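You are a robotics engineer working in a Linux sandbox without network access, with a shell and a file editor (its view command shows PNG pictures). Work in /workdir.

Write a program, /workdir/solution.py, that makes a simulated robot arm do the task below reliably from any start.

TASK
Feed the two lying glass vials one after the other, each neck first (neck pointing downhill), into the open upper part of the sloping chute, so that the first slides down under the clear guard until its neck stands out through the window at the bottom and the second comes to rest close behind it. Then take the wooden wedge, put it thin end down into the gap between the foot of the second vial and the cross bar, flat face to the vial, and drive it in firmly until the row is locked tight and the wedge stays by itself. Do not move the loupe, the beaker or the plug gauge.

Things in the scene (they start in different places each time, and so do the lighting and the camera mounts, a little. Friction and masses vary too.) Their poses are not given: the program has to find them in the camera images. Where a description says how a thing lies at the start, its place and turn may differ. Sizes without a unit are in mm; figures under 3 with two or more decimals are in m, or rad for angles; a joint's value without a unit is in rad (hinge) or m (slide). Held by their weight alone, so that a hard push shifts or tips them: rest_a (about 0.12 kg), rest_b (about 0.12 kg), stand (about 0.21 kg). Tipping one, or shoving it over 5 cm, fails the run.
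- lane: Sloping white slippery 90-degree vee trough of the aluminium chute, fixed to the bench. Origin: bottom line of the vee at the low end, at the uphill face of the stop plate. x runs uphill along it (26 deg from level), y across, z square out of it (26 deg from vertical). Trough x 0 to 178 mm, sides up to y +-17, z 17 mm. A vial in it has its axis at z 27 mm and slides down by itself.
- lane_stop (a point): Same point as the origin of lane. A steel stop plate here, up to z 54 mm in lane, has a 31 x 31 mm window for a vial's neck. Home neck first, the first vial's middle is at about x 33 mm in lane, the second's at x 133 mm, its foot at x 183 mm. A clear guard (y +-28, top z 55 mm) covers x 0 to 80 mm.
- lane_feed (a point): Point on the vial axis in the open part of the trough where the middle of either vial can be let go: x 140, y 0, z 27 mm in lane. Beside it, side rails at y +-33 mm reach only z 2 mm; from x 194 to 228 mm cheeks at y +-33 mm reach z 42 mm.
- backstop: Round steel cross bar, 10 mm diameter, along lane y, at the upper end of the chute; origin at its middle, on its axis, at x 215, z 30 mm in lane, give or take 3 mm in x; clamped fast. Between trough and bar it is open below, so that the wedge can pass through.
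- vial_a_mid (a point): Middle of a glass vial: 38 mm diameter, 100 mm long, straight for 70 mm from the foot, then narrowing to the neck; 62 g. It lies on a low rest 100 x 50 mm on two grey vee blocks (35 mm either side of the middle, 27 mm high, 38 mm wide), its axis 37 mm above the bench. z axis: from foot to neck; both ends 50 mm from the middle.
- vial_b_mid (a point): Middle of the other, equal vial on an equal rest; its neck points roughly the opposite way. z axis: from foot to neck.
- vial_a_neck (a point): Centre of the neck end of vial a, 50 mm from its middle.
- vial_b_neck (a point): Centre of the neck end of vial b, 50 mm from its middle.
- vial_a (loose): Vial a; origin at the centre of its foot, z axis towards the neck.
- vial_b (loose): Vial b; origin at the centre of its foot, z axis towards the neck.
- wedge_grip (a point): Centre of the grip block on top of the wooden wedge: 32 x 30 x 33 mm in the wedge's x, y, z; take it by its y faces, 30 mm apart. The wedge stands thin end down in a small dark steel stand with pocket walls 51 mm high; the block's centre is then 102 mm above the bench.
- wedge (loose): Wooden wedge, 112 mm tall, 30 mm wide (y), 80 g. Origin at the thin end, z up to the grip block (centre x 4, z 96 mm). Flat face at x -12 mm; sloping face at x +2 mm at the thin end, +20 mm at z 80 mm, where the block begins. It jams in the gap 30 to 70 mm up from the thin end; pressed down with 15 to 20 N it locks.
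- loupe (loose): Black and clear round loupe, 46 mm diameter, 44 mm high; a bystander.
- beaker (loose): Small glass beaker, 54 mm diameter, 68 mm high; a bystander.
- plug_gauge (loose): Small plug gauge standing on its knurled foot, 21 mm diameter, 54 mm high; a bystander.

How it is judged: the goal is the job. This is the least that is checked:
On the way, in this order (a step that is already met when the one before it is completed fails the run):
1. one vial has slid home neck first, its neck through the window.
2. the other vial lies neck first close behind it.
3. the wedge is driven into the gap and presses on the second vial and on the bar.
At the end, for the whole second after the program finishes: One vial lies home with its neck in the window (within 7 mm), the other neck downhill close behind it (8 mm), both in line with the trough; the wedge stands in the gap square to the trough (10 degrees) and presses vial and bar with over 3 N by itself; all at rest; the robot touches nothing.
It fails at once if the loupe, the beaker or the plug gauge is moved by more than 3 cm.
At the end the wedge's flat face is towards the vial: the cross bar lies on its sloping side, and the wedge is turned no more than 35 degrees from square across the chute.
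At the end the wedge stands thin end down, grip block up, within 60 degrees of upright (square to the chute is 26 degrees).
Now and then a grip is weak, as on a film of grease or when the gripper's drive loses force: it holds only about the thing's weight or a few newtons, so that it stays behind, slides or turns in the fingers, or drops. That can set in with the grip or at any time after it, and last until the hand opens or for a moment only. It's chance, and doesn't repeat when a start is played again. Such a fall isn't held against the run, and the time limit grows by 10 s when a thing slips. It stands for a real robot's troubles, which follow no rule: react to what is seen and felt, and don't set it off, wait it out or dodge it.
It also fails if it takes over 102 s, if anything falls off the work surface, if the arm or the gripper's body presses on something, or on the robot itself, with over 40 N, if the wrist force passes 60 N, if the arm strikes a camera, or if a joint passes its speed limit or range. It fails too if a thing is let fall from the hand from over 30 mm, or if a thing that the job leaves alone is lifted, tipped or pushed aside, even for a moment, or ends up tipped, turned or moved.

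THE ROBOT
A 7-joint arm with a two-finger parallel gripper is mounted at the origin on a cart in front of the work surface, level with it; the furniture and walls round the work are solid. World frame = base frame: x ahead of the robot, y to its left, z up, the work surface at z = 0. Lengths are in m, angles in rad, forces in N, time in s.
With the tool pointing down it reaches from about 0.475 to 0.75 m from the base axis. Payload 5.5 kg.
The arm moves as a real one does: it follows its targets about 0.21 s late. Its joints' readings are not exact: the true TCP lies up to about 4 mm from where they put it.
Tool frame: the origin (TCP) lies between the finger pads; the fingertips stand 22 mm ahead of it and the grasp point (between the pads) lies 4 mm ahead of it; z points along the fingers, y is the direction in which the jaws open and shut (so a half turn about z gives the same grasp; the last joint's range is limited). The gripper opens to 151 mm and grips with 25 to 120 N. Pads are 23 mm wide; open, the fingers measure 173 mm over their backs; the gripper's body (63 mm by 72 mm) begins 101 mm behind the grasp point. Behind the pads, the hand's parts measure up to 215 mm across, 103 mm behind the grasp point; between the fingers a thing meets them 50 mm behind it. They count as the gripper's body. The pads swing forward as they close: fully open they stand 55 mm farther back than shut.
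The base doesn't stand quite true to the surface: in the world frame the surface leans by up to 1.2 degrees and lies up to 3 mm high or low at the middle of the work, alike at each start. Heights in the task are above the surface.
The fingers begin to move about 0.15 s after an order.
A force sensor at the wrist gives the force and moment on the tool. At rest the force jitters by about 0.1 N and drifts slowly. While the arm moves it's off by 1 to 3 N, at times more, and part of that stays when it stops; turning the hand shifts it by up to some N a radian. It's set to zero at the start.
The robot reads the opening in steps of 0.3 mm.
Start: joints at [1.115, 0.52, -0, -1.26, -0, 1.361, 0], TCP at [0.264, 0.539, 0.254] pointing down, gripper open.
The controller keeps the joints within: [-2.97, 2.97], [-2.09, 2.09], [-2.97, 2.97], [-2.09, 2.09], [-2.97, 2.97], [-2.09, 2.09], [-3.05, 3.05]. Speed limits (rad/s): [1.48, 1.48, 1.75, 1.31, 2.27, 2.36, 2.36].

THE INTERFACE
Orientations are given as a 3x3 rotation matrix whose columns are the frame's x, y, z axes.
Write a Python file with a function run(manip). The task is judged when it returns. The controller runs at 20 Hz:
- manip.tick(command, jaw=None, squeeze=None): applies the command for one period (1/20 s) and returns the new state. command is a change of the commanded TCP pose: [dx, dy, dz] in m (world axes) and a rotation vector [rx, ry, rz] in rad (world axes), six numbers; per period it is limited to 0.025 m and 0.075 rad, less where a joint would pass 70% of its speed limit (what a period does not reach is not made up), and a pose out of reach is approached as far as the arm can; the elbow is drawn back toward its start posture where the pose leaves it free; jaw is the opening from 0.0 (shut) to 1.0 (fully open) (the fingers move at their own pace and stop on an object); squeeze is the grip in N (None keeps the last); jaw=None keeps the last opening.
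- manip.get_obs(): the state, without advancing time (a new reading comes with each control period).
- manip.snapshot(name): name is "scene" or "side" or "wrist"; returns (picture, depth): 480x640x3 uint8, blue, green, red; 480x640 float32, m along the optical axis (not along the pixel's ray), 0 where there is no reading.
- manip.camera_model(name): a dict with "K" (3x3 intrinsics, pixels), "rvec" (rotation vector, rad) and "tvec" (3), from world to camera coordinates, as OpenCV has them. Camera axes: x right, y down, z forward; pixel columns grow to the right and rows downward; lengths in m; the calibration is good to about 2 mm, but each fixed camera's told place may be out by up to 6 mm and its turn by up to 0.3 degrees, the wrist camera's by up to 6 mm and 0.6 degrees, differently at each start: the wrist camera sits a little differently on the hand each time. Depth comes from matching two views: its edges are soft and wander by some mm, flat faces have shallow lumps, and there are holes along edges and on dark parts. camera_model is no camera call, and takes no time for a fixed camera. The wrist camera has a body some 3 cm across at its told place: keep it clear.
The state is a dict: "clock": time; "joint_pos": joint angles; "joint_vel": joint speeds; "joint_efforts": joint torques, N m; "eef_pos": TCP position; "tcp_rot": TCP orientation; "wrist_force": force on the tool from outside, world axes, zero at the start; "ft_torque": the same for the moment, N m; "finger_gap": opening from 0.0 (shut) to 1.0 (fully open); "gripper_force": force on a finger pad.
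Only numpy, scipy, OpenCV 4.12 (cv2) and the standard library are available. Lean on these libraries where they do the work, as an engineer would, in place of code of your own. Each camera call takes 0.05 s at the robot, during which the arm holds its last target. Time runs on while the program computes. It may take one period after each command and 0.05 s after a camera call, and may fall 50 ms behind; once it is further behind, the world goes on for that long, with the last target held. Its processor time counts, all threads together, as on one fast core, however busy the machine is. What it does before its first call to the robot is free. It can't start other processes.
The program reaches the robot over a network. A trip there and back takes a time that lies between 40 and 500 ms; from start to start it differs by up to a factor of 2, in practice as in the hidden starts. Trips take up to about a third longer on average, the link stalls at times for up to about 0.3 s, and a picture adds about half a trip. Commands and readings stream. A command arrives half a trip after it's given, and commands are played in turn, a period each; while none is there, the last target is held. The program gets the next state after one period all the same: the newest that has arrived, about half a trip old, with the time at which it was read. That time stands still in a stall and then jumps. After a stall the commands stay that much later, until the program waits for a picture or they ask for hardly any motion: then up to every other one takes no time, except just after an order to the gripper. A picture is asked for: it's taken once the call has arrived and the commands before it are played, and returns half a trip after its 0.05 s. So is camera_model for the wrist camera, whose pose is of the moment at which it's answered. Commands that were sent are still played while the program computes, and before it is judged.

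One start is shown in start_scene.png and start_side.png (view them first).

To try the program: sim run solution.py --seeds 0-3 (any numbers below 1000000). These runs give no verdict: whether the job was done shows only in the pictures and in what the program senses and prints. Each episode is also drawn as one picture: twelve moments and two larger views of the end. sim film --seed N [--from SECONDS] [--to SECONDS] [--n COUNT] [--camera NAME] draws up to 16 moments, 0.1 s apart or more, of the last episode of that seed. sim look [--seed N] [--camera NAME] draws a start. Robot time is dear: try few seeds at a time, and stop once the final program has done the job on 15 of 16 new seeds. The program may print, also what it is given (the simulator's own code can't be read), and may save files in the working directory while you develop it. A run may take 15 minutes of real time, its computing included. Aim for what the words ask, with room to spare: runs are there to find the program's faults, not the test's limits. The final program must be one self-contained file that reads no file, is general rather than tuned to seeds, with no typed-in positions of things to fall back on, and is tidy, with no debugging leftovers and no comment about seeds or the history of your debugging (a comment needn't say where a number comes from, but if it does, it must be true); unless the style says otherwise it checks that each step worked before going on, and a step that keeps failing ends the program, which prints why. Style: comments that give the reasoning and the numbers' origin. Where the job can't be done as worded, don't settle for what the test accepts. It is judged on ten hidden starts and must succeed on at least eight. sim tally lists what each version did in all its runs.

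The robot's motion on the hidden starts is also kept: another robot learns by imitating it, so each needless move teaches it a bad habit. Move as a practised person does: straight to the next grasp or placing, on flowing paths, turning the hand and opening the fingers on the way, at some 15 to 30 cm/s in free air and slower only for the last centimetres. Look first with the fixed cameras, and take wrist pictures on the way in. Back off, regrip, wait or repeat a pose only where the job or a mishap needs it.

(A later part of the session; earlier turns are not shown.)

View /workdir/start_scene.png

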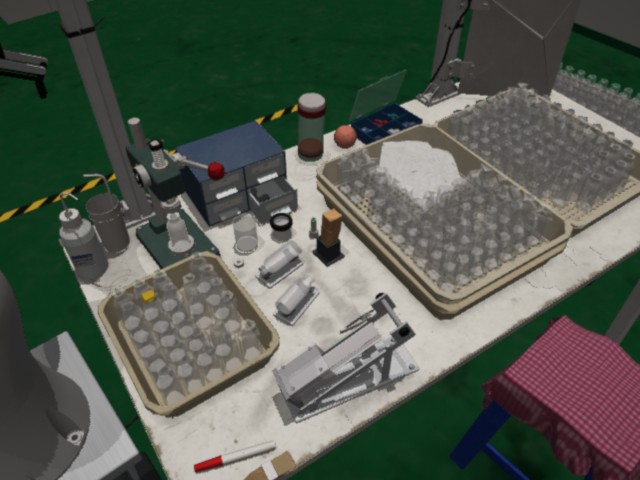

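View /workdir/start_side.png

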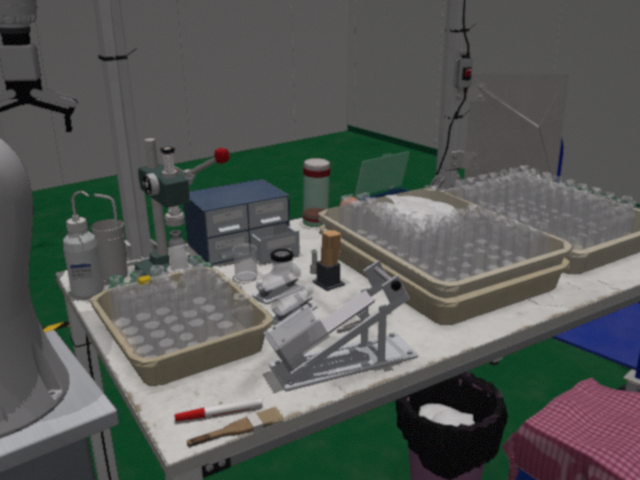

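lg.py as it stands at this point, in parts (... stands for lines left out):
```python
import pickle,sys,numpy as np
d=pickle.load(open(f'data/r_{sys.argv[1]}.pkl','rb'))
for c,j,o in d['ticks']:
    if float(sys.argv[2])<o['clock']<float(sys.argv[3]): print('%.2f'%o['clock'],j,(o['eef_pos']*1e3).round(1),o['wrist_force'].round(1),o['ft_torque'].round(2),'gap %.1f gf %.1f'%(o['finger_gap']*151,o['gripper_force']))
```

View /workdir/pics/film_14_2.png

```bash
cd /workdir; python3 lg.py -0.51881 38 45 | awk 'NR%2'; cat > sv.py <<'E'
import pickle,sys,numpy as np,cv2
d=pickle.load(open(f'data/r_{sys.argv[1]}.pkl','rb'))
ims=[]
for n,(im,dep),o in d['snaps']:
    if n=='wrist' or len(sys.argv)>2: im=im.copy();cv2.putText(im,'%.1f'%o['clock'],(5,20),0,.7,(0,255,255),2);ims.append(im)
if len(sys.argv)>2: ims=ims[int(sys.argv[2]):][:9]
while len(ims)%3: ims.append(ims[0]*0)
cv2.imwrite('pics/w.png',np.vstack([np.hstack(ims[i:i+3]) for i in range(0,len(ims),3)]))
E
python3 sv.py -0.51881
```

View /workdir/pics/w.png

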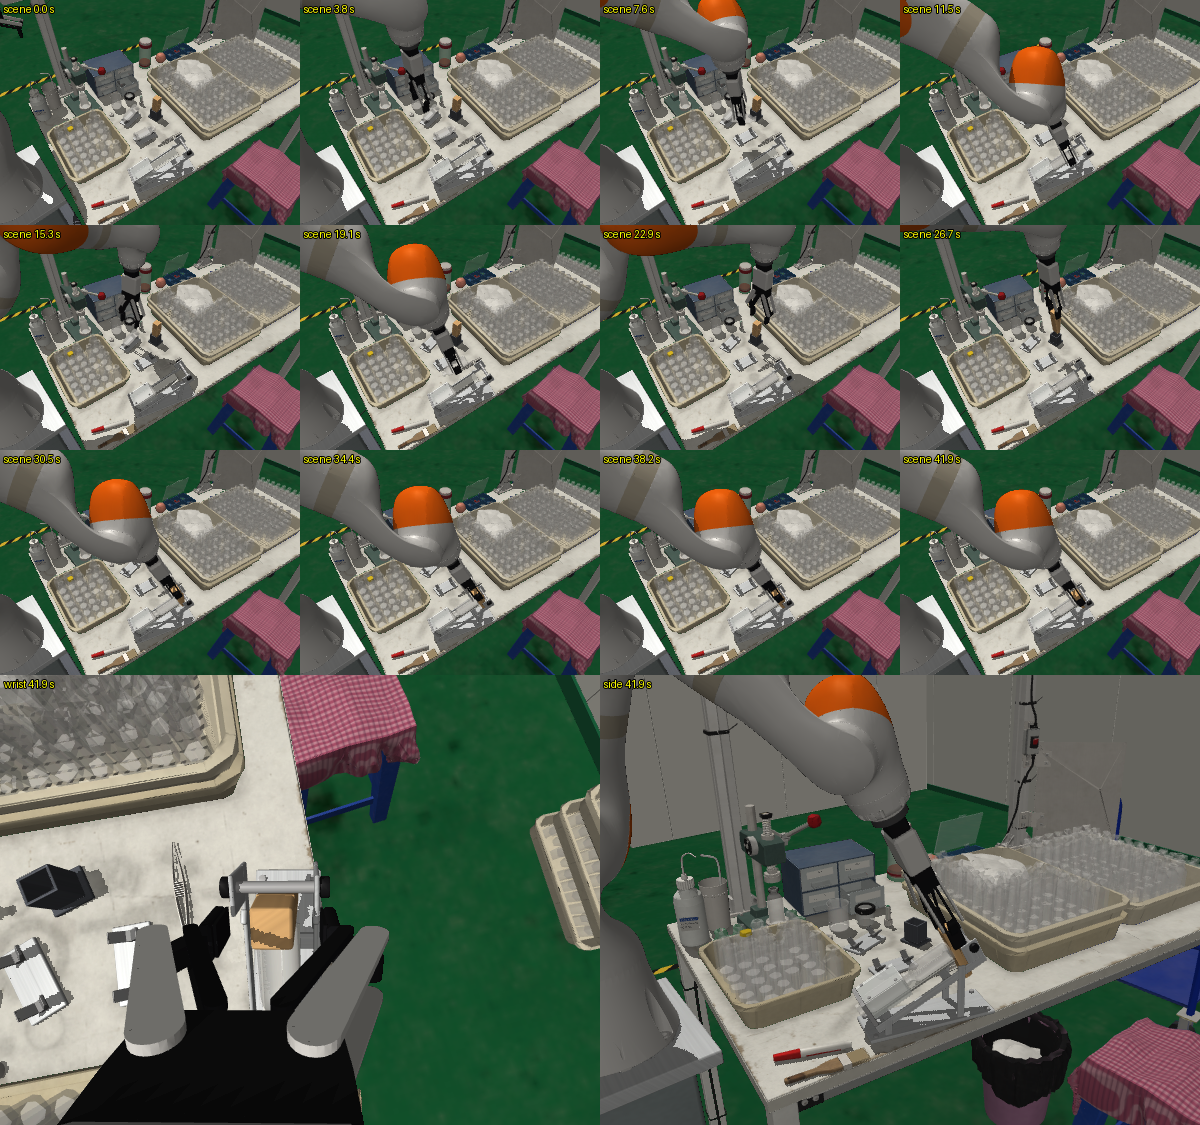

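```text
38.02 None [ 532.5 -318.8  175.3] [-9.   1.9 12.8] [ 0.53  1.55 -0.1 ] gap 28.5 gf 41.3
38.12 None [ 532.6 -318.8  175.1] [-9.4  2.2 13.2] [ 0.56  1.59 -0.1 ] gap 28.5 gf 41.4
38.23 None [ 532.7 -318.8  174.8] [-9.2  2.2 13.6] [ 0.53  1.54 -0.12] gap 28.5 gf 41.4
38.33 None [ 532.7 -318.8  174.5] [-9.9  2.3 14.1] [ 0.55  1.55 -0.11] gap 28.5 gf 41.4
38.42 None [ 532.8 -318.9  174.3] [-9.8  2.4 14.4] [ 0.58  1.57 -0.11] gap 28.5 gf 41.5
38.53 None [ 532.8 -318.9  174. ] [-9.8  2.4 14.4] [ 0.56  1.49 -0.1 ] gap 28.5 gf 41.5
38.63 None [ 532.9 -318.9  173.8] [-10.    2.6  15.3] [ 0.59  1.51 -0.09] gap 28.5 gf 41.5
38.73 None [ 532.9 -318.9  173.7] [-10.7   3.   16.2] [ 0.59  1.52 -0.1 ] gap 28.5 gf 41.6
38.83 None [ 532.9 -318.9  173.5] [-10.3   2.6  15.6] [ 0.57  1.49 -0.11] gap 28.5 gf 41.6
38.93 None [ 533.  -318.9  173.3] [-10.2   2.7  16. ] [ 0.56  1.45 -0.12] gap 28.5 gf 41.7
39.02 None [ 533.  -318.9  173.2] [-9.7  2.4 15.7] [ 0.54  1.42 -0.11] gap 28.5 gf 41.7
39.12 None [ 533.  -318.9  173.2] [-10.4   2.8  16.2] [ 0.58  1.44 -0.12] gap 28.5 gf 41.6
39.23 0.4503311258278146 [ 533.  -318.9  173.2] [-10.4   2.8  16.8] [ 0.58  1.46 -0.1 ] gap 28.5 gf 41.7
39.32 None [ 533.  -318.9  173.2] [-10.8   3.   16.7] [ 0.59  1.47 -0.11] gap 28.5 gf 41.7
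39.43 None [ 533.  -318.9  173.2] [-10.5   3.1  16.6] [ 0.62  1.47 -0.11] gap 28.5 gf 41.7
39.52 None [ 533.  -318.8  172.9] [-0.2 -0.  -0. ] [0.19 0.86 0.  ] gap 37.7 gf 0.0
39.63 None [ 533.  -318.7  172.7] [-0.2  0.1 -0. ] [0.2  0.86 0.  ] gap 56.3 gf 0.0
39.73 None [ 533.  -318.7  172.8] [ 0.   0.  -0.3] [0.18 0.85 0.01] gap 67.9 gf 0.0
39.83 None [ 532.5 -318.6  173.7] [ 0.4  0.  -0.9] [ 0.18  0.86 -0.01] gap 67.9 gf 0.0
39.93 None [ 530.4 -318.1  177.9] [ 0.1 -0.2 -1.4] [ 0.19  0.86 -0.01] gap 67.9 gf 0.0
40.03 None [ 526.1 -317.1  187.3] [ 0.  -0.3 -1.1] [0.18 0.86 0.01] gap 67.9 gf 0.0
40.12 None [ 520.7 -315.9  199.3] [-0.2 -0.3  0. ] [ 0.19  0.86 -0.01] gap 67.9 gf 0.0
40.23 None [ 515.4 -314.8  211.1] [-0.7 -0.2  2. ] [ 0.19  0.85 -0.  ] gap 67.9 gf 0.0
40.33 None [ 513.4 -314.4  215.4] [-1.   0.4  2.3] [0.18 0.86 0.  ] gap 67.9 gf 0.0
40.38 None [ 514.3 -314.5  213.6] [-1.2  0.3  2.1] [0.18 0.86 0.01] gap 67.9 gf 0.0
```

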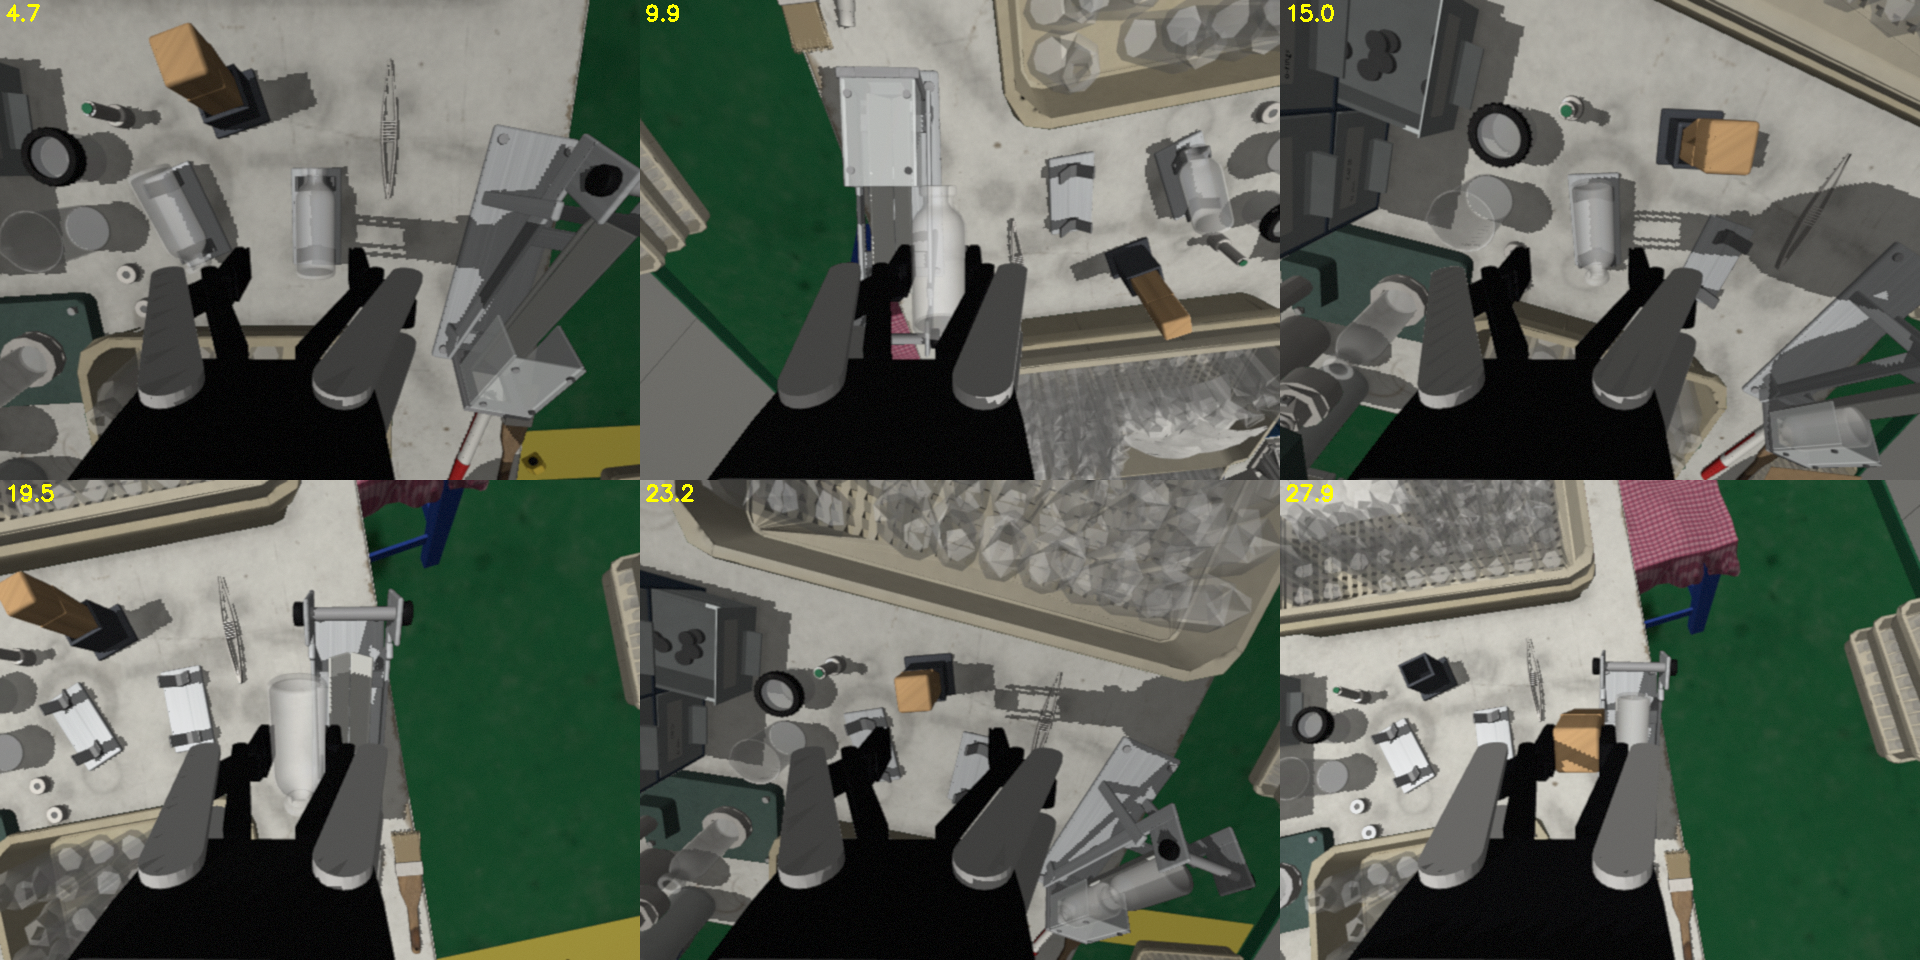

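```bash
cd /workdir; cat > t4.py <<'E'
from solution import *
import pickle
from v5 import plot
rows=[]
for t in('-0.51881','-0.51798'):
    d=pickle.load(open(f'data/r_{t}.pkl','rb'));m=d['scene'];lane=None;r=[]
    for n,(im,dep),o in d['snaps']:
        if n!='scene':continue
        P,px=depth_points(dep,m['K']);P=camera_pose(m).world(P)
        if lane is None: pl=bench_plane(P)
        P=levelled(P,pl)
        if lane is None: lane=find_lane(HeightMap(P),P)
        q=lane.local(P);r.append(plot(q[abs(q[:,1])<.016],0,2,1,(-.04,.23),(-.01,.07),(-.016,.016),2300))
        print(t,[int(((q[:,0]>-.022)&(q[:,0]<x)&(np.hypot(q[:,1],q[:,2]-.027)<.016)).sum()) for x in(-.006,-.008,-.01)])
    rows.append(np.hstack(r))
cv2.imwrite('pics/h.png',np.vstack(rows))
E
python3 t4.py
```

View /workdir/pics/h.png

```text
-0.51881 [0, 0, 0]
-0.51881 [0, 0, 0]
-0.51881 [0, 0, 0]
-0.51798 [0, 0, 0]
-0.51798 [0, 0, 0]
-0.51798 [0, 0, 0]
```

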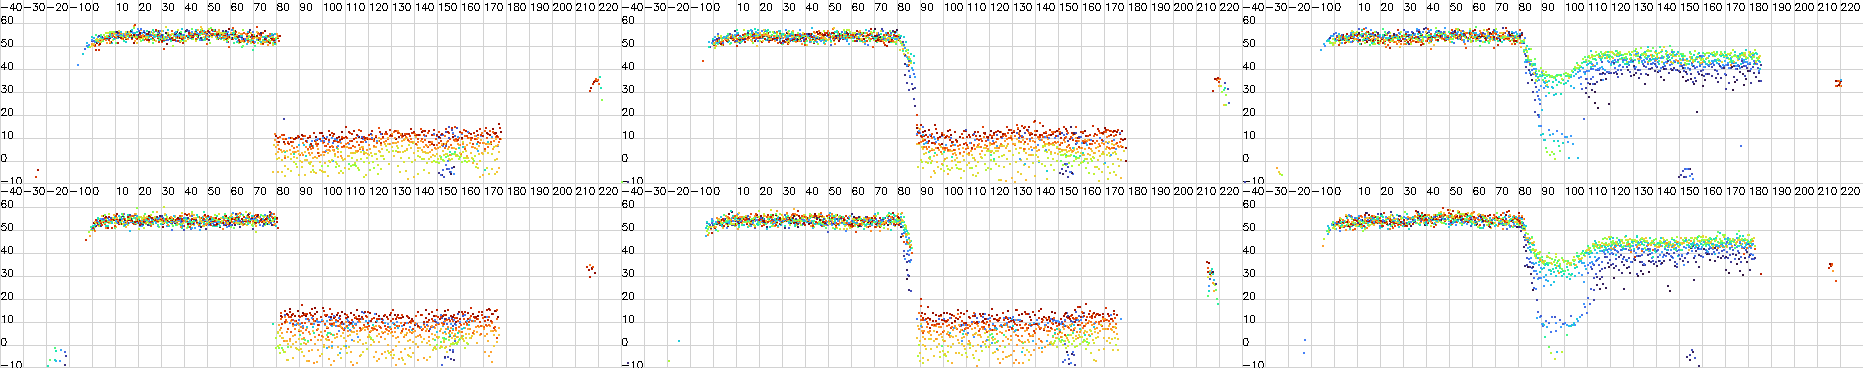

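```bash
cd /workdir; python3 - <<'E'
s=open('solution.py').read()
s=s.replace('''class Failure(Exception):''','''class WeakGrip(Mishap):
    """The pads have lost their force while the thing is still by its support."""


class Failure(Exception):''')

# ---- finders
a=s.index('def fit_vial(');b=s.index('def find_stood_wedge')
s=s[:a]+'''def fit_vial(guess, points, scales=(0.006, 0.0015)):
    """Try the neck at either end; points below the axis belong to the rest or the bench."""
    points = points[near(VIAL, guess, points, 0.03)]
    points = points[guess.local(points)[:, 2] > -0.006]
    return max((fit(VIAL, guess @ turn("z", flip), points, (15, 10, 8, 0.1, 5, 10), scales)
                for flip in (0, np.pi)), key=lambda found: found.count)


def find_rested_vials(heights, points):
    found = [fit_vial(pose.raised(VIAL_ON_REST), points, ROUGH) for pose, _ in heights.search(VIAL_TEMPLATE, 4)]
    vials = []
    for vial in found:
        if (vial.count > 300 and vial.share > 0.85 and abs(vial.pose.p[2] - VIAL_ON_REST) < 0.006
                and all(np.linalg.norm(vial.pose.p - other.p) > 0.04 for other in vials)):
            vials.append(vial.pose)
    return vials[:2]


'''+s[b:]
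a=s.index('def vial_template');b=s.index('LANE_ON_BENCH =')
s=s[:a]+'''VIAL_ON_REST = 0.035        # height of the middle, which dips 2 mm towards the neck's block (measured)
VIAL_TEMPLATE = (np.vstack([grid([0, -20, -10, 10, 20, 30, 40], [0], [54]),
                            grid(range(-20, 41, 10), [-10, 10], [51]), grid([-42], [0], [46])]),
                 np.vstack([grid(range(-40, 41, 20), [-31, 31], [30]), grid([-62, 62], [-10, 0, 10], [30])]))
'''+s[b:]
s=s[:s.index('class Arm:')]
s=s.replace('''# ---------------------------------------------------------------- arm
''','''def long_axis(points):
    """A pose at the points' centre, with x along their longest extent and y level."""
    centre = points.mean(axis=0)
    x = np.linalg.svd(points - centre, full_matrices=False)[2][0]
    return shift(*centre) @ turn("z", heading(x)) @ turn("y", -np.arcsin(x[2]))


def find_fallen_vial(points):
    """A vial lying anyhow among 3 mm voxels of what has changed on the bench, or None."""
    if len(points) < 150:
        return None
    tree, guesses = cKDTree(points), []
    for seed in thin(points, 50):
        patch = points[tree.query_ball_point(seed, 0.045)]
        if len(patch) > 100:
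            guess = long_axis(patch) @ shift(z=-0.012)      # the seen half's centre is above the axis
            on_shape = np.abs(vial_shape(guess.local(points[near(VIAL, guess, points, 0.005)]))) < 0.004
            guesses.append((on_shape.sum(), guess))
    guesses.sort(key=lambda entry: -entry[0])
    found = [fit_vial(guess, points, (0.008, 0.002)) for _, guess in guesses[:2]]
    found = [vial for vial in found if vial.count > 250 and vial.share > 0.8]
    return max(found, key=lambda vial: vial.count).pose if found else None


def find_moved_wedge(wood, places):
    """The wedge, upright at one of the places or lying on any of its four long faces, or None."""
    if len(wood) < 60:
        return None
    found = [fit(WEDGE, place, wood, (10, 8, 20, 6, 15, 6), (0.008, 0.002)) for place in places]
    if not any(wedge.count > 0.7 * len(wood) for wedge in found):
        core = wood[np.linalg.norm(wood - np.median(wood, axis=0), axis=1) < 0.07]
        lying = long_axis(core) @ shift(z=-0.008)
        found += [fit(WEDGE, lying @ turn("y", end * np.pi / 2) @ turn("z", quarter * np.pi / 2)
                      @ shift(-0.002, 0, -0.060), core, (10, 10, 15, 10, 10, 10), (0.008, 0.002))
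                  for end in (-1, 1) for quarter in range(4)]
    best = max(found, key=lambda wedge: wedge.count)
    return best.pose if best.count > max(50, 0.5 * len(wood)) else None


# ---------------------------------------------------------------- arm
''')
s+='''class Arm:
    def __init__(self, manip):
        self.manip = manip
        self.state = manip.get_obs()
        self.target = self.pose
        self.grip_gap = None        # the opening at which the thing in the hand was gripped
        self.squeeze = 0
        self.forces = deque([self.state["wrist_force"]], maxlen=3)

    @property
    def pose(self):
        return Pose(np.array(self.state["eef_pos"]), np.array(self.state["tcp_rot"]))

    @property
    def gap(self):
        return self.state["finger_gap"] * STROKE

    @property
    def force(self):
        return np.mean(self.forces, axis=0)

    @property
    def grip_is_weak(self):
        return self.state["gripper_force"] < 0.3 * self.squeeze

    def step(self, pose, opening=None, squeeze=None):
        rotation = Rotation.from_matrix(pose.R @ self.target.R.T).as_rotvec()
        self.state = self.manip.tick(np.r_[pose.p - self.target.p, rotation],
                                     jaw=None if opening is None else opening / STROKE, squeeze=squeeze)
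        self.target = pose
        self.forces.append(self.state["wrist_force"])
        if self.grip_gap and self.gap < self.grip_gap - 0.005:
            self.grip_gap = None
            self.recoil(OPEN)
            raise Mishap("it slipped out of the fingers")

    def recoil(self, opening=None):
        """Take back at once the part of a descent that the lagging arm has not yet made."""
        ahead = max(0.0, self.pose.p[2] + 0.003 - self.target.p[2])
        way = (self.pose.raised(0.003).p - self.target.p) * (ahead > 0.003)
        periods = int(np.linalg.norm(way) / 0.012) + 1
        for _ in range(periods):
            self.step(Pose(self.target.p + way / periods, self.target.R), opening)
            opening = None

    def move(self, *poses, opening=None, first_speed=0.1, last_speed=0.12, bump=15, watch=None):
        """Follow a rounded path, giving up if the force on the hand grows beyond `bump`."""
        limit = max(bump, np.linalg.norm(self.force) + 5)
        path = timed(curve((self.target,) + poses, 150), first_speed, last_speed)
        for p, R in zip(*from_coordinates(path)):
            self.step(Pose(p, R), opening)
            opening = None
            if np.linalg.norm(self.state["wrist_force"]) > limit:
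                self.recoil()
                raise Mishap("the hand ran into something")
            if watch:
                watch()

    def settle(self, distance):
        """Wait until the arm is that near its target; if it stops short, take the target from the arm."""
        for _ in range(30):
            if np.linalg.norm(self.pose.p - self.target.p) < distance:
                return
            self.step(self.target)
        self.target = self.pose

    def grip(self, width, squeeze):
        self.squeeze = squeeze
        self.step(self.target, 0.0, squeeze)
        still = 0
        for _ in range(40):
            before = self.state
            self.step(self.target)
            if self.state["clock"] > before["clock"]:       # a stalled link repeats its last reading
                resting = abs(before["finger_gap"] - self.state["finger_gap"]) * STROKE < 0.0005
                still = still + 1 if resting and self.gap < width + 0.006 else 0
                if still >= (3 if self.grip_is_weak else 1):
                    break
        if abs(self.gap - width) > 0.006:
            raise Mishap(f"the fingers closed to {1000 * self.gap:.0f} mm")
        self.grip_gap = self.gap

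    def release(self, opening=OPEN):
        width, self.grip_gap = self.gap, None
        self.step(self.target, opening)
        for _ in range(40):
            if self.gap > min(width + 0.006, opening - 0.002):
                return
            self.step(self.target)
        raise Failure("the fingers do not open")


# ---------------------------------------------------------------- keeping clear

# The hand at OPEN as spheres in the tool frame: x, y, z and radius with room to spare, in mm.
FINGERS = [(0, side * y, z, r) for side in (-1, 1)
           for y, z, r in ((40, 4, 14), (42, -18, 16), (52, -48, 26), (42, -80, 30))]
HAND = np.array(FINGERS + [(0, 0, -120, 60), (0, 0, -170, 65), (0, 0, -220, 70), (0, 0, -270, 80),
                           (0, 0, -325, 90), (0, 0, -387, 110), (81, 20, -201, 45)]) / 1000


def intrusion(tree, p, R, opening=OPEN, margin=0.0):
    """How deep the bench or the seen surroundings reach into the hand's spheres at the worst of the poses."""
    centres = HAND[:, :3].copy()
    centres[:len(FINGERS), 1] += np.sign(centres[:len(FINGERS), 1]) * (opening - OPEN) / 2
    centres = p[:, None] + centres @ R.transpose(0, 2, 1)
    room = np.minimum(tree.query(centres, distance_upper_bound=0.15)[0], centres[..., 2])
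    return (HAND[:, 3] + margin - room).max(initial=0.0)


def voxels(points, size, least=1):
    cells = np.round(points / size).astype(np.int64)
    _, first, counts = np.unique(cells @ [1 << 24, 1 << 12, 1], return_index=True, return_counts=True)
    return points[first[counts >= least]]


def without(model, pose, points):
    return points[~near(model, pose, points, 0.008)]


def surroundings(points, hand):
    """What the hand may hit. Things that rise towards the picture's upper edge are taken to go on up."""
    q = hand.local(points)
    own = (np.hypot(q[:, 0], q[:, 1]) < 0.14) & (q[:, 2] < 0.05)
    points = voxels(points[(points[:, 2] > 0.013) & ~own], 0.006)
    posts = voxels(points[points[:, 2] > 0.37] * [1, 1, 0], 0.01, least=2)
    return np.vstack([points] + [posts + [0, 0, z] for z in np.arange(0.37, 0.9, 0.03)])


def best_route(start, routes, goal, tree, margin):
    """Of several lists of corners, the shortest that is within reach and clear between its ends."""
    costs = []
    for corners in routes:
        p, R = from_coordinates(curve([start, *corners, goal], 40))
        between = np.minimum(np.linalg.norm(p - start.p, axis=1), np.linalg.norm(p - goal.p, axis=1)) > 0.05
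        costs.append(np.linalg.norm(np.diff(p, axis=0), axis=1).sum() + 5 * (~within_reach(p, R)).mean()
                     + 30 * intrusion(tree, p[between], R[between], margin=margin))
    return routes[np.argmin(costs)]


def swings(start, goal):
    """Routes round the robot's base, drawn in and raised by various amounts, from the start to the work."""
    azimuths = heading(start.p) + (heading(goal.p) - heading(start.p)) * np.array([0.08, 0.5, 0.9])
    return [[turn("z", azimuth) @ shift(radius, 0, height) @ DOWN for azimuth in azimuths]
            + [goal @ shift(z=-0.5 * (height - goal.p[2]))]
            for radius, height in product((0.52, 0.44, 0.40, 0.36, 0.33), (0.26, 0.32, 0.38, 0.44))]


def at_least(height, pose):
    return pose.raised(max(0.0, height - pose.p[2]))


# ---------------------------------------------------------------- grasps

# Middle of a vial as it is let go: between the guard and the bar, 4 mm above its seat.
FEED = shift(0.143, 0, AXIS_Z + 0.004)
# The wedge where it would first touch both the vial and a bar in mid-range.
NOMINAL_SEAT = shift(FOOT_X + 0.012, 0, BAR_Z - 0.057)
# The wedge is held by the upper 27 mm of its block, which keeps the fingertips above the bar.
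TOP_HOLD = shift(0.004, 0, 0.105) @ DOWN
LOOK_BACK = shift(z=-0.085)     # from a grasp to where its wrist picture is taken
NARROW = 0.050                  # opening for a thing that has fallen close to something

# The tool is at thing @ roll @ hold when picking and at place @ hold when placing.
Grasp = namedtuple("Grasp", "roll hold width opening")


def vial_grasps(vial):
    """Grasps with their costs.

    The hand may roll about the vial, lean along it (which leaves it more upright at the chute, where
    the elbow is nearly folded) and face either way; with the camera outward, as it travels, it need not
    turn among the things. It holds the centre of mass, with the fingertips 11 mm past the axis, which
    keeps them above the trough's edges at FEED.
    """
    for flip, lean in product((0, np.pi), (9, 4, 14)):
        hold = shift(x=0.005) @ turn("y", lean * DEG) @ turn("z", flip) @ DOWN @ shift(z=-0.0085)
        facing = np.cos(heading(vial.R[:, 0]) + flip - heading(vial.p))
        for roll, opening in product((0, -8, 8, -16, 16, -24, 24), (OPEN, NARROW)):
            yield (-15 * facing + 0.2 * abs(roll) + 0.2 * abs(lean - 9) + 5 * (opening < OPEN),
                   Grasp(turn("x", roll * DEG), hold, 2 * VIAL_RADIUS, opening))


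def wedge_grasps(wedge):
    """From the top if it stands; a lying wedge is taken aslant by whichever faces of its block are upright."""
    if wedge.R[2, 2] > 0.7:
        for flip, lean in product((0, np.pi), (0, 15, -15)):
            hold = TOP_HOLD @ turn("y", lean * DEG) @ turn("z", flip)
            yield abs(lean) + 3 * flip, Grasp(shift(), hold, 0.030, OPEN)
        return
    for quarter, slant, flip, opening in product(range(4), (30, 40, 50, 60, 70), (0, np.pi), (OPEN, NARROW)):
        hold = (shift(0.004, 0, 0.096) @ turn("z", quarter * np.pi / 2) @ turn("y", slant * DEG)
                @ turn("z", flip) @ DOWN @ shift(z=-0.013))
        if abs((wedge @ hold).R[2, 1]) < 0.4 and (wedge @ hold).R[2, 2] < -0.6:
            yield (0.1 * abs(slant - 50) + 3 * (opening < OPEN),
                   Grasp(shift(), hold, 0.032 if quarter % 2 else 0.030, opening))


def choose_grasp(thing, grasps, places, tree):
    """The cheapest grasp that is clear and within reach at the thing and at one of the places, and that place."""
    options = []
    for cost, grasp in grasps:
        tool = thing @ grasp.roll @ grasp.hold
        for rank, place in enumerate(places):
            options.append((cost + 5 * rank, grasp, place,
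                            [tool, tool @ shift(z=-0.04), tool @ LOOK_BACK, place @ grasp.hold]))
    if not options:
        raise Failure("a thing lies so that the fingers cannot take it")
    p, R = stacked([pose for option in options for pose in option[3]])
    p, R, reachable = p.reshape(-1, 4, 3), R.reshape(-1, 4, 3, 3), within_reach(p, R).reshape(-1, 4).all(axis=1)
    best_cost, best = np.inf, None
    for i in sorted(np.flatnonzero(reachable), key=lambda i: options[i][0]):
        cost, grasp, place, _ = options[i]
        if cost < best_cost:
            cost += 2000 * intrusion(tree, p[i, :3], R[i, :3], grasp.opening)
            if cost < best_cost:
                best_cost, best = cost, (grasp, place)
    if best is None:
        raise Failure("a thing lies out of reach")
    return best


def seen_hold(model, tool, hold, points):
    """The tool's pose in the frame of the thing as it really sits: it can slide and turn on the pads."""
    jaw = np.abs(hold.R[:, 1])
    slack = np.r_[10 - 9 * jaw, 0.7 + 10 * jaw]
    for angle in (0, 25, -25, 50, -50):
        seen = fit(model, tool @ turn("y", angle * DEG) @ hold.inv(), points, slack)
        if seen.count > 500 and seen.share > 0.9:
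            return seen.pose.inv() @ tool
    raise Mishap("the thing in the fingers cannot be made out")


def squared(seen, hold, most):
    """The seen hold with at most `most` of its turn made good by the hand; the chute squares the rest."""
    twist = Rotation.from_matrix(hold.R.T @ seen.R).as_rotvec()
    twist *= min(1.0, most / max(np.linalg.norm(twist), 1e-9))
    return Pose(seen.p, hold.R @ Rotation.from_rotvec(twist).as_matrix())


# ---------------------------------------------------------------- the job

class Job:
    def __init__(self, manip):
        self.manip = manip
        self.arm = Arm(manip)
        self.scene_model = manip.camera_model("scene")
        wrist_model = manip.camera_model("wrist")
        self.wrist_K = wrist_model["K"]
        self.wrist_mount = self.arm.pose.inv() @ camera_pose(wrist_model)
        self.mount_checked = False
        self.bench = None

        view = self.scene_view()
        heights = HeightMap(view.points)
        self.lane = self.scene_lane = find_lane(heights, view.points)
        self.vials = find_rested_vials(heights, view.points)
        self.wedge = self.in_stand = find_stood_wedge(heights, view)
        if len(self.vials) < 2 or self.wedge is None:
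            raise Failure("the two vials and the wedge are not all to be seen")
        # The vial nearer the chute goes first, so that neither is carried over the other.
        self.vials.sort(key=lambda vial: np.linalg.norm(vial.p - self.lane.p))
        self.clutter = surroundings(view.points, self.arm.pose)
        self.fixed = without(WEDGE, self.wedge, without(VIAL, self.vials[0], without(VIAL, self.vials[1], self.clutter)))
        self.fed = 0            # vials let go in the chute
        self.seat = None        # where the wedge first touches both vial and bar, once seen
        self.picked_at = None   # the tool's pose at the last grasp
        self.exit = None        # corners by which the hand leaves where it is; None at the start

    # ---- looking

    def scene_view(self):
        """The scene camera's points, with heights counted from the bench."""
        picture, depth = self.manip.snapshot("scene")
        points, pixels = depth_points(depth, self.scene_model["K"])
        points = camera_pose(self.scene_model).world(points)
        if self.bench is None:
            self.bench = bench_plane(points)
        keep = in_reach(points) & (points[:, 2] > -0.03)
        return View(levelled(points[keep], self.bench), cv2.cvtColor(picture, cv2.COLOR_BGR2HSV)[pixels][keep])

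    def wrist_view(self):
        """The wrist camera's points without those of the hand."""
        self.arm.settle(0.006)      # the rest is covered while the call travels
        picture, depth = self.manip.snapshot("wrist")
        self.arm.state = self.manip.get_obs()
        points, pixels = depth_points(depth, self.wrist_K)
        points = self.wrist_mount.world(points)
        if not self.mount_checked:
            error = camera_seat_error(points)
            self.wrist_mount, points = shift(*-error) @ self.wrist_mount, points - error
            self.mount_checked = True
        x, y, z = points.T
        between = (np.abs(y) < self.arm.gap / 2 - 0.002) & (z > -0.04)
        keep = (z > 0.026) | between | ((np.abs(x) > 0.026) & (z > -0.05))
        return View(self.arm.pose.world(points[keep]), cv2.cvtColor(picture, cv2.COLOR_BGR2HSV)[pixels][keep])

    def refine_lane(self, points):
        found = fit(LANE, self.lane, points, (5, 6, 5, 0.4, 0.4, 1.2), (0.005, 0.0015))
        if found.count < 200:
            raise Mishap("the chute is not clear in the wrist picture")
        self.lane = found.pose

    def chute_contents(self, scene):
        """How many vials lie in the chute as they should, and whether the rest of the trough is free."""
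        q = self.scene_lane.local(scene.points)
        q = q[(np.abs(q[:, 1]) < 0.024) & (q[:, 2] > 0.023) & (q[:, 0] > 0.078) & (q[:, 0] < 0.2)]
        # The foot of a vial that is home stands 3 mm out of the guard.
        home = int(((q[:, 0] < 0.09) & (q[:, 2] < 0.047) & (np.abs(q[:, 1]) < 0.017)).sum() >= 8)
        q = q[(q[:, 0] > 0.092) & (q[:, 2] < 0.08)]
        if len(q) < 60:
            return home, True
        place = shift(FOOT_X - 0.05, 0, AXIS_Z)
        second = fit_vial(place, q[q[:, 2] < 0.052], ROUGH)
        if second.count > 300 and second.pose.R[0, 0] > 0.99 and np.linalg.norm(second.pose.p - place.p) < 0.008:
            return 2, True
        return home, False

    def check_chute(self):
        if self.fed and self.chute_contents(self.scene_view()) != (self.fed, True):
            raise Mishap("the last vial has not slid down into its place")

    def survey(self):
        """After a mishap, look at the chute and the bench from above and find out anew where things are."""
        middle = self.lane.world([0.08, 0, 0]) * 0.6 + self.in_stand.p * 0.4
        over = shift(*middle[:2] * 0.5 / np.hypot(*middle[:2]), 0.25) @ turn("y", -10 * DEG) @ DOWN
        self.travel(over)
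        scene, wrist = self.scene_view(), self.wrist_view()
        self.fed, _ = self.chute_contents(scene)
        to_world = self.lane @ self.scene_lane.inv()
        points = np.vstack([wrist.points, to_world.world(scene.points)])
        wood = np.r_[wooden(wrist.hsv), wooden(scene.hsv)]
        keep = in_reach(points) & (points[:, 2] > 0.013) & (points[:, 2] < 0.225)
        points, wood = points[keep], wood[keep]
        self.clutter = np.vstack([self.fixed, voxels(points, 0.006, least=2)])
        changed = cKDTree(to_world.world(self.fixed)).query(points, distance_upper_bound=0.006)[0] > 0.006
        if self.fed == 2:
            self.vials = []
            places = [self.in_stand, self.seat or self.lane @ NOMINAL_SEAT]
            self.wedge = find_moved_wedge(voxels(points[changed & wood], 0.003), places)
            if self.wedge is None:
                raise Mishap("the wedge is not to be found")
            return
        loose = voxels(points[changed & ~wood], 0.003)
        loose = loose[~near(VIAL, self.lane @ shift(0.035, 0, AXIS_Z), loose, 0.008)]
        self.vials = []
        while len(self.vials) < 2 - self.fed:
            vial = find_fallen_vial(loose)
            if vial is None:
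                raise Mishap("a vial is not to be found")
            self.vials.append(vial)
            loose = without(VIAL, vial, loose)
        self.vials.sort(key=lambda vial: np.linalg.norm(vial.p - self.lane.p))

    # ---- moving

    def travel(self, goal, opening=OPEN):
        """Bring the empty hand to a pose from which it looks."""
        start, tree = self.arm.target, cKDTree(self.clutter)
        if self.exit is None:
            corners = best_route(start, swings(start, goal), goal, tree, 0.03)
            opening = OPEN      # the first wrist picture measures the fingers at this opening
        else:
            routes = [self.exit] + [self.exit + [at_least(z, (self.exit or [start])[-1]), at_least(z, goal)]
                                    for z in (0.18, 0.22, 0.27)]
            corners = best_route(start, routes, goal, tree, 0.0)
        self.exit = []
        self.arm.move(*corners, goal, opening=opening)

    def take(self, tool, grasp, squeeze):
        self.arm.move(tool @ shift(z=-0.055), tool @ shift(z=-0.03), tool, opening=grasp.opening, last_speed=0.06)
        self.arm.settle(0.008)      # the rest is covered while the fingers close
        self.picked_at = tool
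        self.arm.grip(grasp.width, squeeze)

    def carry(self, grasp, *poses):
        """Lift the thing and bring it to the last pose. A grip that fades at the outset is renewed."""
        arm = self.arm

        def lifted():
            return np.linalg.norm(arm.pose.p - self.picked_at.p)

        def watch():
            if arm.grip_is_weak and lifted() < 0.07:
                raise WeakGrip("the grip is weak")

        for _ in range(3):
            try:
                return arm.move(*poses, first_speed=0.06, watch=watch)
            except WeakGrip:
                if lifted() > 0.004:
                    raise
                arm.move(self.picked_at, first_speed=0.28)
                arm.release(grasp.width + 0.012)
                arm.grip(grasp.width, arm.squeeze)
        raise Mishap("the grip stays weak")

    def beside_chute(self, x, distance, z):
        """A place in the lane's frame, on the side from which the hand comes."""
        return self.lane @ shift(x, distance * np.sign(self.lane.local(self.arm.target.p)[1]), z)

    def put_back(self):
        """Set the held thing down where it was taken from; if it has slid, it touches down sooner."""
        arm, tool = self.arm, self.picked_at
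        far = np.linalg.norm(arm.target.p[:2] - tool.p[:2]) > 0.04
        corners = [at_least(0.2, arm.target), tool.raised(0.15), tool.raised(0.07)] if far else []
        try:
            arm.move(*corners, tool, first_speed=0.15, last_speed=0.02, bump=6)
            arm.settle(0.003)
        finally:
            arm.release()

    # ---- vials

    def feed_vial(self):
        arm, vial = self.arm, self.vials[0]
        tree = cKDTree(without(VIAL, vial, self.clutter))
        grasp, _ = choose_grasp(vial, vial_grasps(vial), [self.lane @ FEED], tree)
        self.travel(vial @ grasp.roll @ grasp.hold @ LOOK_BACK)
        seen = fit_vial(vial, self.wrist_view().points)
        self.check_chute()
        if seen.count < 1000 or seen.share < 0.85:
            raise Mishap("the vial is not where it was seen")
        if angle_between(seen.pose.R[:, 0], vial.R[:, 0]) > 30 * DEG:
            grasp, _ = choose_grasp(seen.pose, vial_grasps(seen.pose), [self.lane @ FEED], tree)
        self.clutter, self.vials[0] = tree.data, seen.pose
        tool = seen.pose @ grasp.roll @ grasp.hold
        self.take(tool, grasp, 40)

        # Seen from a little to the side, the trough is not hidden by the vial.
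        self.carry(grasp, tool @ shift(z=-0.04), tool @ shift(z=-max(0.13, 0.17 - tool.p[2])),
                   self.beside_chute(0.130, 0.09, 0.09) @ grasp.hold, self.beside_chute(0.135, 0.04, 0.09) @ grasp.hold)
        points = self.wrist_view().points
        hold = seen_hold(VIAL, arm.pose, grasp.hold, points)
        self.refine_lane(without(VIAL, arm.pose @ hold.inv(), points))
        hold, goal = squared(hold, grasp.hold, 10 * DEG), self.lane @ FEED
        arm.move(goal @ shift(z=0.055) @ hold, goal @ shift(z=0.025) @ hold, goal @ hold, last_speed=0.04, bump=20)
        arm.settle(0.004)
        arm.release()
        self.fed += 1
        del self.vials[0]
        self.exit = [goal @ shift(z=0.03) @ hold, goal @ shift(-0.005, 0, 0.075) @ hold]

    # ---- wedge

    def wedge_is_in_gap(self):
        return (self.seat is not None and np.linalg.norm(self.seat.local(self.wedge.p)) < 0.04
                and angle_between(self.wedge.R[:, 2], self.seat.R[:, 2]) < 35 * DEG)

    def pick_wedge(self):
        """Grip the wedge. Returns the grasp and where it is to go."""
        wedge, seat = self.wedge, self.seat or self.lane @ NOMINAL_SEAT
        tree = cKDTree(without(WEDGE, wedge, self.clutter))
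        # A lying wedge that the arm cannot bring upright at the chute goes back to its stand first.
        places = [seat] if wedge.R[2, 2] > 0.7 else [seat, self.in_stand]
        grasp, place = choose_grasp(wedge, wedge_grasps(wedge), places, tree)
        look = wedge @ grasp.hold @ LOOK_BACK
        in_stand = np.linalg.norm(wedge.p - self.in_stand.p) < 0.02 and wedge.R[2, 2] > 0.9
        if in_stand:    # short of it and to the chute's side, the camera sees the block's top and a side face
            look = wedge @ shift(-0.02, 0.035 * np.sign(wedge.local(self.lane.p)[1]), 0.075) @ grasp.hold
        if np.linalg.norm(look.p - self.arm.target.p) > 0.04:
            self.travel(look)
        view = self.wrist_view()
        if in_stand:
            self.check_chute()
            points = view.points[wedge.local(view.points)[:, 2] > 0.055]
            seen = fit(WEDGE, wedge, points, (8, 8, 6, 0.7, 1.5, 8))
        else:
            seen = fit(WEDGE, wedge, view.points[wooden(view.hsv)], (8, 8, 8, 4, 4, 4))
        if seen.count < 400 or seen.share < 0.8:
            raise Mishap("the wedge is not where it was seen")
        self.clutter, self.wedge = tree.data, seen.pose
        if in_stand:
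            self.in_stand = seen.pose
        self.take(seen.pose @ grasp.hold, grasp, 60)
        return grasp, place is seat

    def find_seat(self, points):
        """The pose in which the wedge first touches both the second vial's foot and the bar."""
        self.refine_lane(points)
        q = self.lane.local(points)
        x, y, z = q.T
        on_bar = q[(np.abs(x - BAR_X) < 0.011) & (np.abs(y) < 0.026) & (np.abs(z - 0.033) < 0.006)]
        vial = fit(VIAL, shift(FOOT_X - 0.05, 0, AXIS_Z), q[(z > 0.02) & (x > 0.09) & (x < 0.2)],
                   (3, 1.5, 1, 0.1, 0.3, 0.3), (0.003, 0.0015))
        if len(on_bar) < 40 or vial.count < 100:
            # Held aslant, the camera faces away from the gap; what is known of the chute must do.
            return self.seat or self.lane @ NOMINAL_SEAT
        bar = least_squares(lambda c: np.hypot(on_bar[:, 0] - c[0], on_bar[:, 2] - c[1]) - BAR_RADIUS,
                            [BAR_X, BAR_Z], loss="cauchy", f_scale=0.001).x[0]
        foot = vial.pose.p[0] + 0.05
        jam_height = (bar - BAR_RADIUS * np.hypot(1, WEDGE_TAPER) - foot - 0.014) / WEDGE_TAPER
        return self.lane @ shift(foot + 0.012, vial.pose.p[1], BAR_Z - np.clip(jam_height, 0.035, 0.07))

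    def lift_corners(self):
        """Straight up until the thin end has left the pocket, then on to a height at which the hand may turn."""
        tool = self.arm.target
        return tool.raised(0.03), tool.raised(0.075), at_least(0.25, tool)

    def bring_wedge(self, grasp):
        """Carry the wedge to the chute and lower it until it nearly touches. Returns its hold and the free force."""
        arm = self.arm
        self.carry(grasp, *self.lift_corners(), self.beside_chute(0.18, 0.11, 0.065) @ grasp.hold,
                   self.beside_chute(0.18, 0.045, 0.065) @ grasp.hold)
        view, free = self.wrist_view(), arm.force
        seen = seen_hold(WEDGE, arm.pose, grasp.hold, view.points[wooden(view.hsv)])
        self.seat = seat = self.find_seat(without(WEDGE, arm.pose @ seen.inv(), view.points))
        hold = squared(seen, grasp.hold, 4 * DEG)
        # A wedge that has turned on the pads is aimed by its thin end; the gap then squares it.
        tip = np.array([-0.005, 0, 0])
        aim = shift(*tip - (hold @ seen.inv()).world(tip))
        mouth = 0.046 - self.lane.local(seat.p)[2]      # the seat's depth below the vial's top

        def above(height):      # in the middle of the room that the taper leaves at that height
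            return seat @ shift(min(height * WEDGE_TAPER / 2, 0.0065) - 0.0005, 0, height)
        arm.move(above(mouth + 0.018) @ aim @ hold, above(mouth) @ aim @ hold, above(mouth - 0.025) @ aim @ hold,
                 above(0.012) @ hold, last_speed=0.04, bump=25)
        return hold, free

    def restand_wedge(self, grasp):
        arm, place = self.arm, self.in_stand
        self.carry(grasp, *self.lift_corners(), place.raised(0.13) @ grasp.hold, place.raised(0.075) @ grasp.hold)
        view = self.wrist_view()
        hold = seen_hold(WEDGE, arm.pose, grasp.hold, view.points[wooden(view.hsv)])
        # The thin end enters in the middle of the pocket, 4 mm from where it ends up.
        arm.move(place @ shift(0.004, 0, 0.06) @ hold, place @ shift(0.004, 0, 0.03) @ hold,
                 place.raised(0.004) @ hold, last_speed=0.02, bump=8)
        arm.settle(0.003)
        arm.release()
        self.wedge, self.exit = place, [arm.target @ shift(z=-0.07)]

    def drive(self, hold, free, goal):
        """Press the wedge down along the bar, yielding sideways. True once it resists with `goal` newtons.

        Measured: the row gives about 13 mm beyond the first touch and stiffens to 2.5 N/mm, and an order
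        shows in the force 0.45 s later. The gains are small enough for that delay.
        """
        arm, axes = self.arm, self.lane.R
        for _ in range(160):
            force = (arm.force - free) @ axes
            if force[2] > goal:
                return True
            depth = -self.seat.local((arm.target @ hold.inv()).p)[2]
            fingertips = self.lane.local(arm.target.world([0, 0, 0.02]))[2]
            if arm.grip_is_weak or depth > 0.028 or fingertips < 0.038:
                return False
            down = np.clip(0.001 * (goal + 2 - force[2]), 0.002, 0.018)
            slope = WEDGE_TAPER if depth > 0 else WEDGE_TAPER / 2
            velocity = np.r_[0.00025 * force[:2] - [slope * down, 0], -down]
            arm.step(Pose(arm.target.p + axes @ velocity * DT, arm.target.R))
        return False

    def lock_row(self):
        """One try at the wedge. True if it is seen to stay where it was driven."""
        arm = self.arm
        free, in_gap = arm.force, self.wedge_is_in_gap()
        grasp, to_chute = self.pick_wedge()
        if not to_chute:
            self.restand_wedge(grasp)
            return False
        hold, free = (grasp.hold, free) if in_gap else self.bring_wedge(grasp)
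        # Held aslant, it is only stood in the gap, to be taken again from the top.
        from_top = hold.R[2, 2] < -0.9
        driven = self.drive(hold, free, DRIVE_FORCE if from_top else 3) and from_top
        arm.release()
        left = arm.pose @ hold.inv()
        arm.move(arm.target @ shift(z=-0.04), arm.target @ shift(z=-0.065))
        view = self.wrist_view()
        seen = fit(WEDGE, left, view.points[wooden(view.hsv)], (8, 4, 12, 3, 10, 3), (0.008, 0.0015))
        if seen.count < 400 or seen.share < 0.8:
            raise Mishap("the wedge is not where it was left")
        self.wedge = seen.pose
        stayed = left.local(seen.pose.world(TOP_HOLD.p))[2] - TOP_HOLD.p[2] < 0.004
        square = Rotation.from_matrix(self.lane.R.T @ seen.pose.R).magnitude() < 7 * DEG
        if driven and stayed and square:
            return True
        print("the wedge is not yet tight and square")
        return False

    # ---- the whole

    def recover(self):
        """Empty the hand and find the things again."""
        arm = self.arm
        if arm.grip_gap:
            self.put_back()
        else:
            arm.release()
        # By the place of the grasp, the thing has most likely stayed behind; the next look will tell.
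        stayed = self.picked_at is not None and np.linalg.norm(arm.pose.p - self.picked_at.p) < 0.06
        self.picked_at = None
        self.exit = [arm.target @ shift(z=-0.04)] if arm.target.p[2] < 0.22 else []
        if not stayed:
            self.survey()

    def do(self):
        setbacks, upset = 0, False
        while setbacks <= 7:
            try:
                if upset:
                    self.recover()
                    upset = False
                while self.fed < 2:
                    self.feed_vial()
                if self.lock_row():
                    print("done: the row is locked")
                    return
            except Mishap as mishap:
                print(f"{self.arm.state['clock']:.1f} s: {mishap}")
                upset = True
            setbacks += 1
        raise Failure("too many tries have failed")


def run(manip):
    try:
        Job(manip).do()
    except Failure as reason:
        print("stopped:", reason)
'''
s=s.replace("from collections import namedtuple","from collections import deque, namedtuple")
s=s.replace("WEDGE_TAPER = 18 / 80\n","WEDGE_TAPER = 18 / 80\nDRIVE_FORCE = 19            # the arm's lag adds about 2 N, so the wedge gets a little over 20 N\n")
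open('solution.py','w').write(s)
s=open('mkdev.py').read()
s=s.replace("""        if name=='choose_grasp': print('   grasp',np.degrees(Rotation.from_matrix(r.roll.R).as_rotvec()).round(),np.degrees(Rotation.from_matrix(r.hold.R@DOWN.R).as_euler('YZX')).round() if 0 else r.hold.R[0].round(2))
""","""        if name=='drive': print('   %.2f driven'%_M.t,r,((self.arm.force-a[1])@self.lane.R).round(1),'depth',(self.seat.local((self.arm.pose@a[0].inv()).p)*1e3).round(1),'seat',(self.lane.local(self.seat.p)*1e3).round(1))
        if name=='chute_contents': print('   ',r)
""")
s=s.replace("('choose_grasp','pick_vial','feed_vial','pick_wedge','set_wedge','drive','survey')","('feed_vial','pick_wedge','bring_wedge','drive','survey','put_back','restand_wedge','chute_contents')")
s=s.replace("_oc=camera","""_og=choose_grasp
def choose_grasp(t,g,pl,tree):
    r=_og(t,g,pl,tree);g=r[0];tool=t@g.roll@g.hold
    print('   grasp roll',np.degrees(Rotation.from_matrix(g.roll.R).as_rotvec()[0]).round(),'z',g.hold.R[:,2].round(2),'x',g.hold.R[:,0].round(2),g.opening,'intr %.3f'%intrusion(tree,*stacked([tool,tool@LOOK_BACK]),g.opening));return r
_oc=camera""")
open('mkdev.py','w').write(s)
E
cat > t3.py <<'E'
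from solution import *
import solution as S, pickle,glob,time
class M:
    def __init__(s,d): s.d=d
    def get_obs(s): return s.d['obs']
    def camera_model(s,n): return s.d[n+'_m']
    def snapshot(s,n): return s.d[n]
for f in sorted(glob.glob('data/s*.pkl')):
    d=pickle.load(open(f,'rb'));t=time.process_time();j=Job(M(d));t1=time.process_time()
    print(f,'init %.2f'%(t1-t),'wedge',round(heading(j.wedge.R[:,0])/DEG),len(j.clutter))
    for v,m,gs,pl in [(j.wedge,WEDGE,wedge_grasps,NOMINAL_SEAT)]+[(v,VIAL,vial_grasps,FEED) for v in j.vials[::-1]]:
        t=time.process_time();tree=cKDTree(without(m,v,j.clutter));g,_=choose_grasp(v,gs(v),[j.lane@pl],tree);tool=v@g.roll@g.hold
        print(' ',v.p.round(3),round(heading(v.R[:,0])/DEG),np.degrees(Rotation.from_matrix(g.roll.R).as_rotvec()).round(),g.hold.R[0].round(2),g.opening,'intr',round(intrusion(tree,*stacked([tool,tool@LOOK_BACK])),3),'%.2f'%(time.process_time()-t))
    t=time.process_time();goal=tool@LOOK_BACK;c=best_route(j.arm.target,swings(j.arm.target,goal),goal,tree,.03);x=curve([j.arm.target,*c,tool@LOOK_BACK],150)
    print('  way',np.hypot(*c[1].p[:2]).round(2),c[1].p[2],intrusion(tree,*from_coordinates(x),margin=.03),within_reach(*from_coordinates(x)).all(),len(timed(x,.1,.12))*DT,'%.2f'%(time.process_time()-t))
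E
OMP_NUM_THREADS=1 OPENBLAS_NUM_THREADS=1 python3 t3.py
```

```text
data/s0_864.pkl init 0.42 wedge -2 13641
  [ 0.68  -0.001  0.006] -2 [0. 0. 0.] [1. 0. 0.] 0.068 intr 0.0 0.01
  [0.55  0.005 0.036] 10 [0. 0. 0.] [ 0.99  0.   -0.16] 0.068 intr 0.0 0.01
  [ 0.56  -0.09   0.034] -168 [0. 0. 0.] [-0.99  0.   -0.16] 0.068 intr 0.0 0.01
  way 0.36 0.44 0.0 True 4.05 0.06
data/s1_869.pkl init 0.44 wedge -5 13656
  [ 0.681 -0.077  0.006] -5 [0. 0. 0.] [1. 0. 0.] 0.068 intr 0.0 0.01
  [ 0.542 -0.02   0.036] -156 [-8.  0.  0.] [-0.99  0.   -0.16] 0.068 intr 0.0 0.01
  [ 0.532 -0.131  0.035] 17 [0. 0. 0.] [ 0.99  0.   -0.16] 0.068 intr 0.0 0.01
  way 0.36 0.25999999999999995 0.003082199230869019 True 3.5 0.06
data/s2_866.pkl init 0.43 wedge 6 13655
  [ 0.669 -0.044  0.006] 6 [0. 0. 0.] [1. 0. 0.] 0.068 intr 0.0 0.01
  [0.566 0.018 0.035] 18 [0. 0. 0.] [ 0.99  0.   -0.16] 0.068 intr 0.0 0.01
  [ 0.552 -0.113  0.034] 175 [0. 0. 0.] [-0.99  0.   -0.16] 0.068 intr 0.0 0.01
  way 0.36 0.38 0.0 True 3.8000000000000003 0.06
data/s3_865.pkl init 0.39 wedge 7 13535
  [ 0.682 -0.015  0.006] 7 [0. 0. 0.] [1. 0. 0.] 0.068 intr 0.0 0.01
  [ 0.547 -0.015  0.034] 163 [-8.  0.  0.] [-1.    0.   -0.07] 0.068 intr 0.0 0.01
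  [ 0.562 -0.109  0.035] 9 [0. 0. 0.] [ 0.99  0.   -0.16] 0.068 intr 0.0 0.01
  way 0.36 0.44 0.0 True 4.15 0.05
data/s4_904.pkl init 0.48 wedge -9 13675
  [ 0.674 -0.093  0.006] -9 [0. 0. 0.] [1. 0. 0.] 0.068 intr 0.0 0.01
  [ 0.542 -0.02   0.034] 169 [-8.  0.  0.] [-1.    0.   -0.07] 0.068 intr 0.0 0.01
  [ 0.552 -0.113  0.035] -3 [0. 0. 0.] [ 0.99  0.   -0.16] 0.068 intr 0.0 0.01
  way 0.36 0.38 0.0 True 3.9000000000000004 0.05
data/s5_901.pkl init 0.67 wedge -4 13793
  [ 0.678 -0.095  0.006] -4 [0. 0. 0.] [1. 0. 0.] 0.068 intr 0.0 0.01
  [0.537 0.008 0.036] -159 [-8.  0.  0.] [-0.99  0.   -0.16] 0.068 intr 0.0 0.02
  [ 0.548 -0.086  0.036] 25 [0. 0. 0.] [ 0.99  0.   -0.16] 0.068 intr 0.0 0.02
  way 0.36 0.44 0.004674741543332306 True 4.1000000000000005 0.09
```

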